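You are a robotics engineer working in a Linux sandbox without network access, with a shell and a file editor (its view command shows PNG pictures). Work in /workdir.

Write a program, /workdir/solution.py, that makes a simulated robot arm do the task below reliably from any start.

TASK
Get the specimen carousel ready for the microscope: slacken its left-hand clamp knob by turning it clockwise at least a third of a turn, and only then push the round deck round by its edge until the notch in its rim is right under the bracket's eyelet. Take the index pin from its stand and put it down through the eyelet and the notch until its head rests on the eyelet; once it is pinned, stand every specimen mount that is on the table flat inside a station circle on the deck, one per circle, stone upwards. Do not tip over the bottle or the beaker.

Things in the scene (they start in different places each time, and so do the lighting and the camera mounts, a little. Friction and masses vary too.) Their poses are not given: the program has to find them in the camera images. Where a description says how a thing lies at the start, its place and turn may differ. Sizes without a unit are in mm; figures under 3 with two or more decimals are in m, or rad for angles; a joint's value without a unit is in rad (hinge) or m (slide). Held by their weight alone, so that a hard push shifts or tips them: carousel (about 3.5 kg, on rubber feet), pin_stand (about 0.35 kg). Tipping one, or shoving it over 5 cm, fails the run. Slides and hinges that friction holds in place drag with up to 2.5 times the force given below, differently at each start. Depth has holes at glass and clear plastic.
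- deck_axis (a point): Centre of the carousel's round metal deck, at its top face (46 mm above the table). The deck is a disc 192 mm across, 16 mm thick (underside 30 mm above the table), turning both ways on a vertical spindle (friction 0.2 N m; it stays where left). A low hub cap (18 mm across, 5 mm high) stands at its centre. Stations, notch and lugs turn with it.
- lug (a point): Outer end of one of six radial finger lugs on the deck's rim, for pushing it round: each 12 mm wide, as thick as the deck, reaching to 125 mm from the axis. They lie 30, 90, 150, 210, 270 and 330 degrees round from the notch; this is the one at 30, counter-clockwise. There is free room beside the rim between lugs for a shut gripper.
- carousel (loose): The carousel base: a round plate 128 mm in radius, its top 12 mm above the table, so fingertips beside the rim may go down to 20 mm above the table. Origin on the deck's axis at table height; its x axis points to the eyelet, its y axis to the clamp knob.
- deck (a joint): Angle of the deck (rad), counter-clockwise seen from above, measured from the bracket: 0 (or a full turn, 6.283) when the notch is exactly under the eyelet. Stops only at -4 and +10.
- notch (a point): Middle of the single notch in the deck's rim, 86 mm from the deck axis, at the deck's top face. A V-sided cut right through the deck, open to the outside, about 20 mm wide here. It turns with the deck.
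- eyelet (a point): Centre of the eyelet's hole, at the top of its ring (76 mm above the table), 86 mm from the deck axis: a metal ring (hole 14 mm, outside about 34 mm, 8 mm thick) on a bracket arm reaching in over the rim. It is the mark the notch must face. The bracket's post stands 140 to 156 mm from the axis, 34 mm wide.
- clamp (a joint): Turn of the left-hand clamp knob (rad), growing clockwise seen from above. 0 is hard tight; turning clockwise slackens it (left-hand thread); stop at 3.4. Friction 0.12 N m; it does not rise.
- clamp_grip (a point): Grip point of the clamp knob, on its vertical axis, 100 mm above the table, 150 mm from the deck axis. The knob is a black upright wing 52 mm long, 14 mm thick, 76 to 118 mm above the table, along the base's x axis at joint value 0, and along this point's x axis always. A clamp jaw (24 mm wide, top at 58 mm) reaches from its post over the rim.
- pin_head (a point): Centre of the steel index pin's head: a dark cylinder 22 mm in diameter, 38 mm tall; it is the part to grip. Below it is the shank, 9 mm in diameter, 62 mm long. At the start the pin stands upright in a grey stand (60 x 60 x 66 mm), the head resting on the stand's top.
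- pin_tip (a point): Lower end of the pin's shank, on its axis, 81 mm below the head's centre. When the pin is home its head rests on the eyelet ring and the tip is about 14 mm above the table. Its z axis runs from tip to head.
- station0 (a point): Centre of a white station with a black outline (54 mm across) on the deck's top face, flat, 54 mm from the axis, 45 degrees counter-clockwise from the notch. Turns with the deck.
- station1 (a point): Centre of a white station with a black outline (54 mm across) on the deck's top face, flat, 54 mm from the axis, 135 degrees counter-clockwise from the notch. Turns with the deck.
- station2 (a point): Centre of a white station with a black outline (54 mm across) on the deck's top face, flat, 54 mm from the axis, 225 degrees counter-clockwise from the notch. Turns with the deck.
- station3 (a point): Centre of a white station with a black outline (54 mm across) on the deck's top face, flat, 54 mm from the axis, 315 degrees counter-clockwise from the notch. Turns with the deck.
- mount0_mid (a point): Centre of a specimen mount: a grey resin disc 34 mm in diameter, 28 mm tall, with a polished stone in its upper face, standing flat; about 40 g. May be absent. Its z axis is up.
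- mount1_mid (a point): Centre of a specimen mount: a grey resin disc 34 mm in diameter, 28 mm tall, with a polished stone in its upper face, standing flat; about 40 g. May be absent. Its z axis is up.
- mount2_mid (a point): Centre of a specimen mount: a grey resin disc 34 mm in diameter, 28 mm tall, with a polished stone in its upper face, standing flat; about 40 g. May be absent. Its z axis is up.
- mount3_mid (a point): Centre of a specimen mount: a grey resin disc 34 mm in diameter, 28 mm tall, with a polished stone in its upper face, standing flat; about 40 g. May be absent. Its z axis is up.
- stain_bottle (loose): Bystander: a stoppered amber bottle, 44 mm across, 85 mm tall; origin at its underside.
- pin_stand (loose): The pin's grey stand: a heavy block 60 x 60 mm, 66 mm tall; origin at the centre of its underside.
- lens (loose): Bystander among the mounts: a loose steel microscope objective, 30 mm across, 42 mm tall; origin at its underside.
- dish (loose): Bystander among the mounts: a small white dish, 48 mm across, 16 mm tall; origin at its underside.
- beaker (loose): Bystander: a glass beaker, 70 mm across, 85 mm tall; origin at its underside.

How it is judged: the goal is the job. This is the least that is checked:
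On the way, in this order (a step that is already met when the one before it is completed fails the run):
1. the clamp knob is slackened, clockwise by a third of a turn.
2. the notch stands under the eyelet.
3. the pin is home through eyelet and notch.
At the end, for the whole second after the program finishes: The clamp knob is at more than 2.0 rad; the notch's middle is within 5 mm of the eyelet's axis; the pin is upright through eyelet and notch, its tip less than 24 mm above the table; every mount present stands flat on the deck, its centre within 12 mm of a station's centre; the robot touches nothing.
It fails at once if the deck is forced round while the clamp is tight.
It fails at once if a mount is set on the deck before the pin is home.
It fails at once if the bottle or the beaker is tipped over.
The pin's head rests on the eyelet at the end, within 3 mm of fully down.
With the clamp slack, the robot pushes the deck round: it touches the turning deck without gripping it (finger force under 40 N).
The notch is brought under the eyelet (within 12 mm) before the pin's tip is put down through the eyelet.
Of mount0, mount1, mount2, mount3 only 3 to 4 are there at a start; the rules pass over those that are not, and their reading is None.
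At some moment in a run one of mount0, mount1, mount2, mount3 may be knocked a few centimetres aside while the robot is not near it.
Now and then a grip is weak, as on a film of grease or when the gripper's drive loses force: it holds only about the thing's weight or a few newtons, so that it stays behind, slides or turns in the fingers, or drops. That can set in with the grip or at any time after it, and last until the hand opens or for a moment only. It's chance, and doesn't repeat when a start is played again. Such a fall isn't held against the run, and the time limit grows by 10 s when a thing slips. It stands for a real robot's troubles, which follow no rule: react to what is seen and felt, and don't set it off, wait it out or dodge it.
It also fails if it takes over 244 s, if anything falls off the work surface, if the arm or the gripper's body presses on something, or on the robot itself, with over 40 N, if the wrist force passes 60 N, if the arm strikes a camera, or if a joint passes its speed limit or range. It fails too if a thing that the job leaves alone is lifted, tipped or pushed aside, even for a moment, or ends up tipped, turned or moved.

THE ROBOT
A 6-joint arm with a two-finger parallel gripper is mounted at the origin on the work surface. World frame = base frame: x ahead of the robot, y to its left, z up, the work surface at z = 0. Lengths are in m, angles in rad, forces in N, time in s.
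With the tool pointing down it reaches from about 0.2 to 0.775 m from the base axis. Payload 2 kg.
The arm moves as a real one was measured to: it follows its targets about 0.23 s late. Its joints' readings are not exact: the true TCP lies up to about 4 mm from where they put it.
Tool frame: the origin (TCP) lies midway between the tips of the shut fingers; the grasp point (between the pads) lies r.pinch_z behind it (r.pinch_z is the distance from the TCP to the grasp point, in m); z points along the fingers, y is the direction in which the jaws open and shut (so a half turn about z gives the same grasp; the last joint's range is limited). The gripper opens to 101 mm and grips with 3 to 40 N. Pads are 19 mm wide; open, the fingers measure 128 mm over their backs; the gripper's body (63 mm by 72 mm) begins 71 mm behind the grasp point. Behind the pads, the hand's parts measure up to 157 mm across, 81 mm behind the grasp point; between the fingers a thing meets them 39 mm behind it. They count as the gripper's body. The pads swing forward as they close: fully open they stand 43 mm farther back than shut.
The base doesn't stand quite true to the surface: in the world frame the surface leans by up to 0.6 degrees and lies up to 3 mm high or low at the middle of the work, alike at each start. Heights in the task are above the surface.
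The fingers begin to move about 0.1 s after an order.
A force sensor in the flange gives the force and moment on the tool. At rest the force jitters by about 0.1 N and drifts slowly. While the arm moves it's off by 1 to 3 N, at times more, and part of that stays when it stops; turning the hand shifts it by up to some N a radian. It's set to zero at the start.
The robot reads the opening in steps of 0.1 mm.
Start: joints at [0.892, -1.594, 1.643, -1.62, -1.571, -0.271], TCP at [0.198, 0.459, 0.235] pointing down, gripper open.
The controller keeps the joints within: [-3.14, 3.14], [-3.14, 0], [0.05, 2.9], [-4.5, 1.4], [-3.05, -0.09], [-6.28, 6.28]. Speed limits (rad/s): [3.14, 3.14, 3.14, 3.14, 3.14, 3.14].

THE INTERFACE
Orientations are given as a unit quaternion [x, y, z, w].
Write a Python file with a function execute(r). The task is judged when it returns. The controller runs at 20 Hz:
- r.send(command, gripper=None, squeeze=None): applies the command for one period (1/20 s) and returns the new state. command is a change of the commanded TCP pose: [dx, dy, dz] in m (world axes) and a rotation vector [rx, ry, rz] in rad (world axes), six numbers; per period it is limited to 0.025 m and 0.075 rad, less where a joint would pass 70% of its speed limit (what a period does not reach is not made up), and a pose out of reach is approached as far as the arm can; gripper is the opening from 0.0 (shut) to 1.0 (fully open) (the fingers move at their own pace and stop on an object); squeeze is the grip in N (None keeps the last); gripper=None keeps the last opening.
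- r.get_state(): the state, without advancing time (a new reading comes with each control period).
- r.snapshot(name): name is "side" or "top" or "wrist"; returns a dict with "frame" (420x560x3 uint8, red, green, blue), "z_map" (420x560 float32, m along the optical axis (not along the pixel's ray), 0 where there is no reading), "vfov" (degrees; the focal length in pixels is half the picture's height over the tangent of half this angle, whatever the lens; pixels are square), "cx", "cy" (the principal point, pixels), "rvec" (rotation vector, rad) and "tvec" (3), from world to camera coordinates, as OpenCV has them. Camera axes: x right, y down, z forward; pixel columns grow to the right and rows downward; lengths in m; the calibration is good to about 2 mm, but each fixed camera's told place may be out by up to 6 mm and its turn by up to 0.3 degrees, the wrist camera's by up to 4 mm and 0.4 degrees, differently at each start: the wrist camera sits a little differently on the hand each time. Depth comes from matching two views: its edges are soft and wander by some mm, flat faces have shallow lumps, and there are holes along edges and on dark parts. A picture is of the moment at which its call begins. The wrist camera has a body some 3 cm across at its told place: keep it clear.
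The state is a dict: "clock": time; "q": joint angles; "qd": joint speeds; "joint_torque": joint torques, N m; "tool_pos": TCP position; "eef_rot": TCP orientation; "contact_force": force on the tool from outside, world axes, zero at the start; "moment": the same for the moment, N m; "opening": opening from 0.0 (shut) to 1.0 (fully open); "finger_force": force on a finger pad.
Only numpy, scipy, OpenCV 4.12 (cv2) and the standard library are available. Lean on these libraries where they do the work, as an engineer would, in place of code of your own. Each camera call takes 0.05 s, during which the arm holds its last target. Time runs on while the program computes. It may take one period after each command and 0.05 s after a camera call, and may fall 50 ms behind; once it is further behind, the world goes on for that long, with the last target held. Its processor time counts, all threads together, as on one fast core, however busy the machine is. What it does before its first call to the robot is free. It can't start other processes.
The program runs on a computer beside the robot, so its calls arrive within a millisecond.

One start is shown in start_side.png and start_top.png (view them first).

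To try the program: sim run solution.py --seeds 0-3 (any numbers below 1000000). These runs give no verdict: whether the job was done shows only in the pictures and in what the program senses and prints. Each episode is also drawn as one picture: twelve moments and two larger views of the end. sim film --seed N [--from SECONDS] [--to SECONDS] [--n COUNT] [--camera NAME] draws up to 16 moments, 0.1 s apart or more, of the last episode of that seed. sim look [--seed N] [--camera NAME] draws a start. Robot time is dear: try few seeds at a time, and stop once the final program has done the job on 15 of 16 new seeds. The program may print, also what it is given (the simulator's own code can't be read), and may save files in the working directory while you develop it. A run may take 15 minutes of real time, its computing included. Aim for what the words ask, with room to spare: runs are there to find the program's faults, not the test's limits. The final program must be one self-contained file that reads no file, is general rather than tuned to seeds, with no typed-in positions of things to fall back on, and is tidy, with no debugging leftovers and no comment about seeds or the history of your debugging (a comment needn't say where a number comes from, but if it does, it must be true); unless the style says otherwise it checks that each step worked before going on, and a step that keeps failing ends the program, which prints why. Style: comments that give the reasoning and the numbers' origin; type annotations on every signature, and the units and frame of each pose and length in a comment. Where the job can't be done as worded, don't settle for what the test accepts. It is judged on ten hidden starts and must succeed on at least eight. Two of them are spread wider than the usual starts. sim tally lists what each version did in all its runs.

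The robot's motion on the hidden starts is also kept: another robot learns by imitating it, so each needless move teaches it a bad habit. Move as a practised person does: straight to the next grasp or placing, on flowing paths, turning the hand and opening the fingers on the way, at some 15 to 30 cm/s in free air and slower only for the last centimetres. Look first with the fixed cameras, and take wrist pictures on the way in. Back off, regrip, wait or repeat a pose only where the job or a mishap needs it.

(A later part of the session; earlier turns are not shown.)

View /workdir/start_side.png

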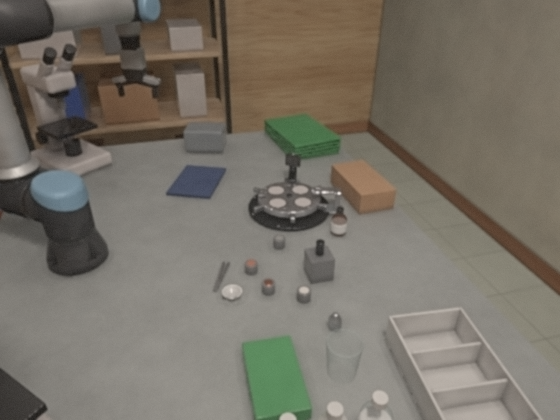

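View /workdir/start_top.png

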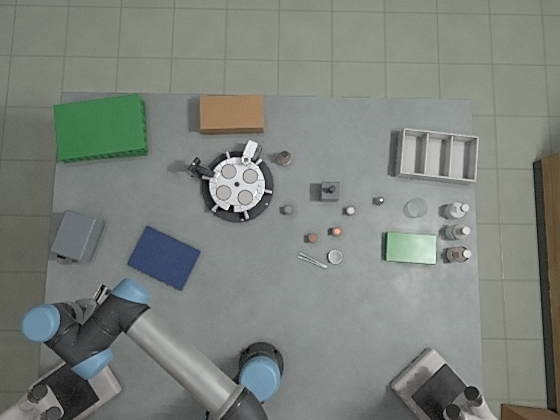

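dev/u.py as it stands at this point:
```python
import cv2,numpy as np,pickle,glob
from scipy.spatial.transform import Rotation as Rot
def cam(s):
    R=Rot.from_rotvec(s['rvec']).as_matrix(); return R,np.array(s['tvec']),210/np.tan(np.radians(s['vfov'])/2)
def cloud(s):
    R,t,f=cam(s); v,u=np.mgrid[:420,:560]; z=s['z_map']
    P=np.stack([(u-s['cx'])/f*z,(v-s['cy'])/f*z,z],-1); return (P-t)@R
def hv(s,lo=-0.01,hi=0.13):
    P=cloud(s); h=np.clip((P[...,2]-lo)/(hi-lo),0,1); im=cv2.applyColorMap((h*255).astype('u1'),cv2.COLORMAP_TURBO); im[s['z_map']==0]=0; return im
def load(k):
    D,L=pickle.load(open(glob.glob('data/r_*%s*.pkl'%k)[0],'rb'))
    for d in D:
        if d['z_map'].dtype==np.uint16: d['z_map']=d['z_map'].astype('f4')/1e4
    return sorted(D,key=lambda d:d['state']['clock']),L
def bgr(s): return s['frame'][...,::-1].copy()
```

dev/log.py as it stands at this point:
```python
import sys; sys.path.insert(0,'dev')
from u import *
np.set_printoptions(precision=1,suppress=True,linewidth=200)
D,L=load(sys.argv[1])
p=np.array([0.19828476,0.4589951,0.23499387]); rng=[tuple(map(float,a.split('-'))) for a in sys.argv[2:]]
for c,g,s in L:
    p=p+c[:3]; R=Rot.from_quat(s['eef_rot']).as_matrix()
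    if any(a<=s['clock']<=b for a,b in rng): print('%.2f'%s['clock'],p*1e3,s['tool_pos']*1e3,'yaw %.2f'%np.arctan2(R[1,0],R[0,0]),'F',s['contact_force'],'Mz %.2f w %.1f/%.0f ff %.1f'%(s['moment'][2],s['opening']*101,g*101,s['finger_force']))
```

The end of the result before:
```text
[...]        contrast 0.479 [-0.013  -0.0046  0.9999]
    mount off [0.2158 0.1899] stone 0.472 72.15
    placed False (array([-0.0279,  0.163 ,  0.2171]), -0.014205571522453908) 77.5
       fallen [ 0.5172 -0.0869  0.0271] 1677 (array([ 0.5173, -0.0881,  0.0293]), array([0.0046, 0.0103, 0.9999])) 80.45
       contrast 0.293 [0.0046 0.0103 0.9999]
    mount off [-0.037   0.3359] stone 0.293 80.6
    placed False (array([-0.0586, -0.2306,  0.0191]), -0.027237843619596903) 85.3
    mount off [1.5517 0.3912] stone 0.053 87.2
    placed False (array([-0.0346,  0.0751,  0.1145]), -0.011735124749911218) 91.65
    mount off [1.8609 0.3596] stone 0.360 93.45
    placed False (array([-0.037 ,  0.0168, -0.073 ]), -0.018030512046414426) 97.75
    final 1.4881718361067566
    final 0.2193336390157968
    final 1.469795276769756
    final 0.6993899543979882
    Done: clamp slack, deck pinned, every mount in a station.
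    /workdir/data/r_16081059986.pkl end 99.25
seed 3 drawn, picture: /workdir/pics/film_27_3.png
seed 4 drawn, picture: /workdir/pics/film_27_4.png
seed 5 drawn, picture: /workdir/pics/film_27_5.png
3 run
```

```bash
cd /workdir; cat > dev/peaks.py <<'E'
import sys; sys.path.insert(0,'dev')
from u import *
D,L=load(sys.argv[1]); F=np.array([l[2]['contact_force'] for l in L]); from scipy.ndimage import median_filter
d=np.linalg.norm(F-median_filter(F,(41,1)),axis=1)
print([(round(L[i][2]['clock'],2),round(d[i])) for i in np.flatnonzero(d>float(sys.argv[2]))])
E
python3 dev/peaks.py 16081059986 9;  python3 dev/log.py 16081059986 45.3-46.8 49.5-51.2| cut -c1-140; sim film --seed 5 --from 44 --to 53 --n 16 --camera wrist; sim film --seed 5 --from 31 --to 38 --n 12
python3 - <<'E'
import sys; sys.path.insert(0,'dev')
from u import *
D,L=load('16081059986'); s=min((d for d in D if d['name']=='wrist'),key=lambda d:abs(d['state']['clock']-87.15)); cv2.imwrite('data/m.png',cv2.resize(bgr(s)[90:290,150:410],None,fx=4,fy=4,interpolation=cv2.INTER_CUBIC))
E
```

View /workdir/data/m.png

```text
[(28.98, 10), (35.38, 14), (35.42, 16), (35.48, 17), (40.48, 10), (40.52, 10), (51.22, 29), (51.27, 40), (51.32, 37), (51.37, 14), (56.88, 13), (56.92, 10), (56.98, 11), (57.02, 11), (57.08, 11), (61.08, 10), (61.12, 10), (61.17, 12), (66.16, 9), (66.26, 10), (66.31, 10), (74.3, 10), (74.35, 9)]
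45.32 [581.4 156.1 109.2] [580.9 157.2 122.5] yaw 2.92 F [-0.  -3.4  0.3] Mz -0.10 w 43.9/44 ff 0.0
45.37 [581.4 156.1 106.3] [581.1 156.8 119. ] yaw 2.94 F [ 0.3 -3.5  1.2] Mz -0.08 w 43.9/44 ff 0.0
45.42 [581.4 156.1 102.8] [581.2 156.6 115.9] yaw 2.96 F [ 0.2 -3.9  0.5] Mz -0.07 w 43.9/44 ff 0.0
45.47 [581.4 156.1  98.8] [581.3 156.4 113. ] yaw 2.97 F [-0.2 -2.9  0.9] Mz -0.11 w 43.9/44 ff 0.0
45.52 [581.4 156.1  94.8] [581.4 156.3 110. ] yaw 2.98 F [-1.2 -3.2  0.7] Mz -0.10 w 43.9/44 ff 0.0
45.57 [581.4 156.1  90.8] [581.5 156.3 106.8] yaw 2.98 F [-0.9 -3.  -0.1] Mz -0.08 w 43.9/44 ff 0.0
45.62 [581.4 156.1  86.8] [581.5 156.2 103.4] yaw 2.99 F [-0.7 -2.9  0.4] Mz -0.08 w 43.9/44 ff 0.0
45.67 [581.4 156.1  82.8] [581.5 156.2  99.8] yaw 2.99 F [-0.9 -4.3  0.9] Mz -0.10 w 43.9/44 ff 0.0
45.72 [581.4 156.1  78.8] [581.5 156.2  96. ] yaw 2.99 F [-0.3 -3.9  1.6] Mz -0.09 w 43.9/44 ff 0.0
45.77 [581.4 156.1  74.8] [581.5 156.1  92.2] yaw 2.99 F [-0.7 -4.1  0.6] Mz -0.11 w 43.9/44 ff 0.0
45.82 [581.4 156.1  70.8] [581.5 156.1  88.3] yaw 2.99 F [-1.1 -3.9  0.4] Mz -0.09 w 43.9/44 ff 0.0
45.87 [581.4 156.1  66.9] [581.5 156.1  84.4] yaw 2.99 F [ 0.4 -3.1  1.5] Mz -0.09 w 43.9/44 ff 0.0
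45.92 [581.4 156.1  63.3] [581.5 156.1  80.5] yaw 2.99 F [-0.5 -3.6  1.1] Mz -0.11 w 43.9/44 ff 0.0
45.97 [581.4 156.1  60.4] [581.5 156.1  76.5] yaw 2.99 F [-1.2 -2.9  0.7] Mz -0.09 w 43.9/44 ff 0.0
46.02 [581.4 156.1  58.4] [581.5 156.1  72.7] yaw 2.99 F [-0.1 -2.7  0.1] Mz -0.11 w 43.9/44 ff 0.0
46.07 [581.4 156.1  57.3] [581.5 156.1  69.1] yaw 2.99 F [-1.5 -2.5  0.4] Mz -0.10 w 43.9/44 ff 0.0
46.12 [581.4 156.1  56.9] [581.4 156.1  65.9] yaw 2.99 F [-1.1 -2.1  0.5] Mz -0.09 w 43.9/44 ff 0.0
46.17 [581.4 156.1  56.8] [581.4 156.1  63.3] yaw 2.99 F [-0.6 -2.7  0.1] Mz -0.09 w 43.9/44 ff 0.0
46.22 [581.4 156.1  56.8] [581.4 156.1  61.4] yaw 2.99 F [-0.2 -3.2  1. ] Mz -0.09 w 43.9/44 ff 0.0
46.27 [581.4 156.1  56.8] [581.4 156.1  59.9] yaw 2.99 F [-0.9 -3.5  0.4] Mz -0.10 w 43.9/44 ff 0.0
46.32 [581.4 156.1  56.8] [581.4 156.1  58.8] yaw 2.99 F [-0.8 -3.6  0.6] Mz -0.08 w 43.9/44 ff 0.0
46.37 [581.4 156.1  56.8] [581.4 156.1  58.1] yaw 2.99 F [-0.9 -3.6  0.4] Mz -0.11 w 43.9/0 ff 0.0
46.42 [581.4 156.1  56.8] [581.4 156.1  57.7] yaw 2.99 F [-0.9 -3.2  0.5] Mz -0.09 w 43.9/0 ff 0.0
46.47 [581.4 156.1  56.8] [581.4 156.1  57.4] yaw 2.99 F [-0.4 -3.3  0.3] Mz -0.10 w 39.0/0 ff 0.0
46.52 [581.4 156.1  56.8] [581.4 156.1  57.2] yaw 2.99 F [-0.5 -3.4  0. ] Mz -0.08 w 32.7/0 ff 0.0
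46.57 [581.4 156.1  56.8] [581.4 156.1  57.1] yaw 2.99 F [-1.1 -3.2  4.6] Mz -0.09 w 27.6/0 ff 15.9
46.62 [581.4 156.1  56.8] [581.5 156.1  57.2] yaw 2.99 F [-1.5 -3.4  3. ] Mz -0.09 w 27.6/0 ff 15.8
46.67 [581.4 156.1  56.8] [581.5 156.1  57.2] yaw 2.99 F [-1.6 -3.5  3.6] Mz -0.10 w 27.6/0 ff 15.8
46.72 [581.4 156.1  57. ] [581.5 156.1  57.1] yaw 2.99 F [-1.9 -3.4  3.8] Mz -0.08 w 27.6/0 ff 15.8
46.77 [581.4 156.1  58.1] [581.5 156.1  57.1] yaw 2.99 F [-1.7 -3.4  3.7] Mz -0.10 w 27.6/0 ff 15.8
49.52 [388.8 -31.2  59.5] [389.9 -31.2  89.4] yaw 0.96 F [ 1.1 -0.7 -1.1] Mz 0.01 w 27.6/0 ff 15.4
49.57 [388.8 -31.2  57. ] [389.6 -31.2  81.4] yaw 0.96 F [ 0.8  0.2 -0.3] Mz 0.01 w 27.6/0 ff 15.4
49.62 [388.8 -31.2  53.3] [389.4 -31.2  74.7] yaw 0.96 F [0.4 0.3 0. ] Mz -0.00 w 27.6/0 ff 15.4
49.67 [388.8 -31.2  47.8] [389.2 -31.2  69.1] yaw 0.96 F [ 0.8  0.5 -0.9] Mz 0.01 w 27.6/0 ff 15.4
49.72 [388.8 -31.2  41. ] [389.1 -31.3  64.2] yaw 0.96 F [0.3 0.5 0.8] Mz 0.01 w 27.6/0 ff 15.4
49.77 [388.8 -31.2  34.1] [389.2 -31.3  59.2] yaw 0.96 F [-0.2  0.2  1.2] Mz 0.02 w 27.6/0 ff 15.4
49.82 [388.8 -31.2  28.6] [389.2 -31.3  54. ] yaw 0.96 F [ 1.4 -0.   1.5] Mz 0.01 w 27.6/0 ff 15.4
49.87 [388.8 -31.2  25.1] [389.2 -31.3  48.3] yaw 0.96 F [-0.4  0.2 -0.2] Mz 0.00 w 27.6/0 ff 15.4
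49.92 [388.8 -31.2  23.6] [389.1 -31.3  42.7] yaw 0.96 F [ 1.2 -0.4 -0.2] Mz -0.00 w 27.6/0 ff 15.4
49.97 [388.8 -31.2  23.5] [389.  -31.3  37.6] yaw 0.96 F [ 1.   0.2 -0.1] Mz 0.02 w 27.6/0 ff 15.4
50.02 [388.8 -31.2  23.5] [388.9 -31.2  33.4] yaw 0.96 F [ 0.9 -0.1 -0.2] Mz 0.02 w 27.6/0 ff 15.4
50.07 [388.8 -31.2  23.5] [388.8 -31.2  30.2] yaw 0.96 F [0.7 0.5 0.2] Mz 0.01 w 27.6/0 ff 15.4
50.12 [388.8 -31.2  23.5] [388.7 -31.2  28. ] yaw 0.96 F [-0.2  0.5 -0.1] Mz 0.01 w 27.6/0 ff 15.4
50.17 [388.8 -31.2  23.4] [388.8 -31.2  26.5] yaw 0.96 F [-0.1  0.1  0.2] Mz 0.01 w 27.6/0 ff 15.4
50.22 [388.8 -31.2  23.3] [388.7 -31.2  25.5] yaw 0.96 F [-0.1 -0.4  0.2] Mz 0.01 w 27.6/0 ff 15.4
50.27 [388.8 -31.2  23. ] [388.7 -31.2  24.7] yaw 0.96 F [ 0.4 -0.3 -0.4] Mz 0.01 w 27.6/0 ff 15.4
50.32 [388.8 -31.2  22.5] [388.7 -31.1  24.2] yaw 0.96 F [ 0.2 -0.   0. ] Mz 0.02 w 27.6/0 ff 15.4
50.37 [388.8 -31.2  21.8] [388.7 -31.2  23.8] yaw 0.96 F [ 0.2 -0.1  0.1] Mz 0.02 w 27.6/0 ff 15.4
50.42 [388.8 -31.2  20.9] [388.7 -31.2  23.4] yaw 0.96 F [ 0.4 -0.6  0.5] Mz 0.00 w 27.6/0 ff 15.4
50.47 [388.8 -31.2  20. ] [388.7 -31.2  23. ] yaw 0.96 F [ 0.1 -0.6  0. ] Mz -0.00 w 27.6/0 ff 15.4
50.52 [388.8 -31.2  19. ] [388.7 -31.2  22.4] yaw 0.96 F [ 0.2  0.3 -0.2] Mz 0.00 w 27.6/0 ff 15.4
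50.57 [388.8 -31.2  18. ] [388.7 -31.2  21.7] yaw 0.96 F [ 0.7 -0.  -0.4] Mz 0.01 w 27.6/0 ff 15.4
50.62 [388.8 -31.2  17. ] [388.7 -31.2  20.9] yaw 0.96 F [0.4 0.2 0.2] Mz 0.01 w 27.6/0 ff 15.4
50.67 [388.8 -31.2  16. ] [388.7 -31.2  20.1] yaw 0.96 F [-0.2  0.2 -0.2] Mz -0.01 w 27.6/0 ff 15.4
50.72 [388.8 -31.2  15. ] [388.7 -31.2  19.2] yaw 0.96 F [ 0.3 -0.1 -0.2] Mz -0.00 w 27.6/0 ff 15.4
50.77 [388.8 -31.2  14. ] [388.7 -31.2  18.2] yaw 0.96 F [ 0.7 -0.1 -0.2] Mz 0.03 w 27.6/0 ff 15.4
50.82 [388.8 -31.2  13. ] [388.7 -31.2  17.3] yaw 0.96 F [ 0.5 -0.2  0.1] Mz 0.01 w 27.6/0 ff 15.4
50.87 [388.8 -31.2  12. ] [388.7 -31.2  16.3] yaw 0.96 F [ 0.7 -0.6 -0.2] Mz 0.03 w 27.6/0 ff 15.4
50.92 [388.8 -31.2  11. ] [388.7 -31.2  15.3] yaw 0.96 F [ 0.4  0.  -0.3] Mz -0.01 w 27.6/0 ff 15.4
50.97 [388.8 -31.2  10. ] [388.7 -31.2  14.3] yaw 0.96 F [-0.  -0.3 -0.3] Mz 0.01 w 27.6/0 ff 15.4
51.02 [388.8 -31.2   9. ] [388.7 -31.2  13.3] yaw 0.96 F [ 0.8 -0.3 -0.4] Mz 0.01 w 27.6/0 ff 15.4
51.07 [388.8 -31.2   8. ] [388.7 -31.2  12.4] yaw 0.96 F [-0.1 -0.3 -0.5] Mz 0.00 w 27.6/0 ff 15.4
51.12 [388.8 -31.2   7. ] [388.7 -31.2  11.4] yaw 0.96 F [ 0.2 -0.4  0.2] Mz 0.02 w 27.6/0 ff 15.4
51.17 [388.8 -31.2   6. ] [388.7 -31.2  10.4] yaw 0.96 F [ 0.3 -0.4  0.2] Mz 0.01 w 27.6/0 ff 15.4
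picture: /workdir/pics/part_1_5.png
picture: /workdir/pics/part_2_5.png
```

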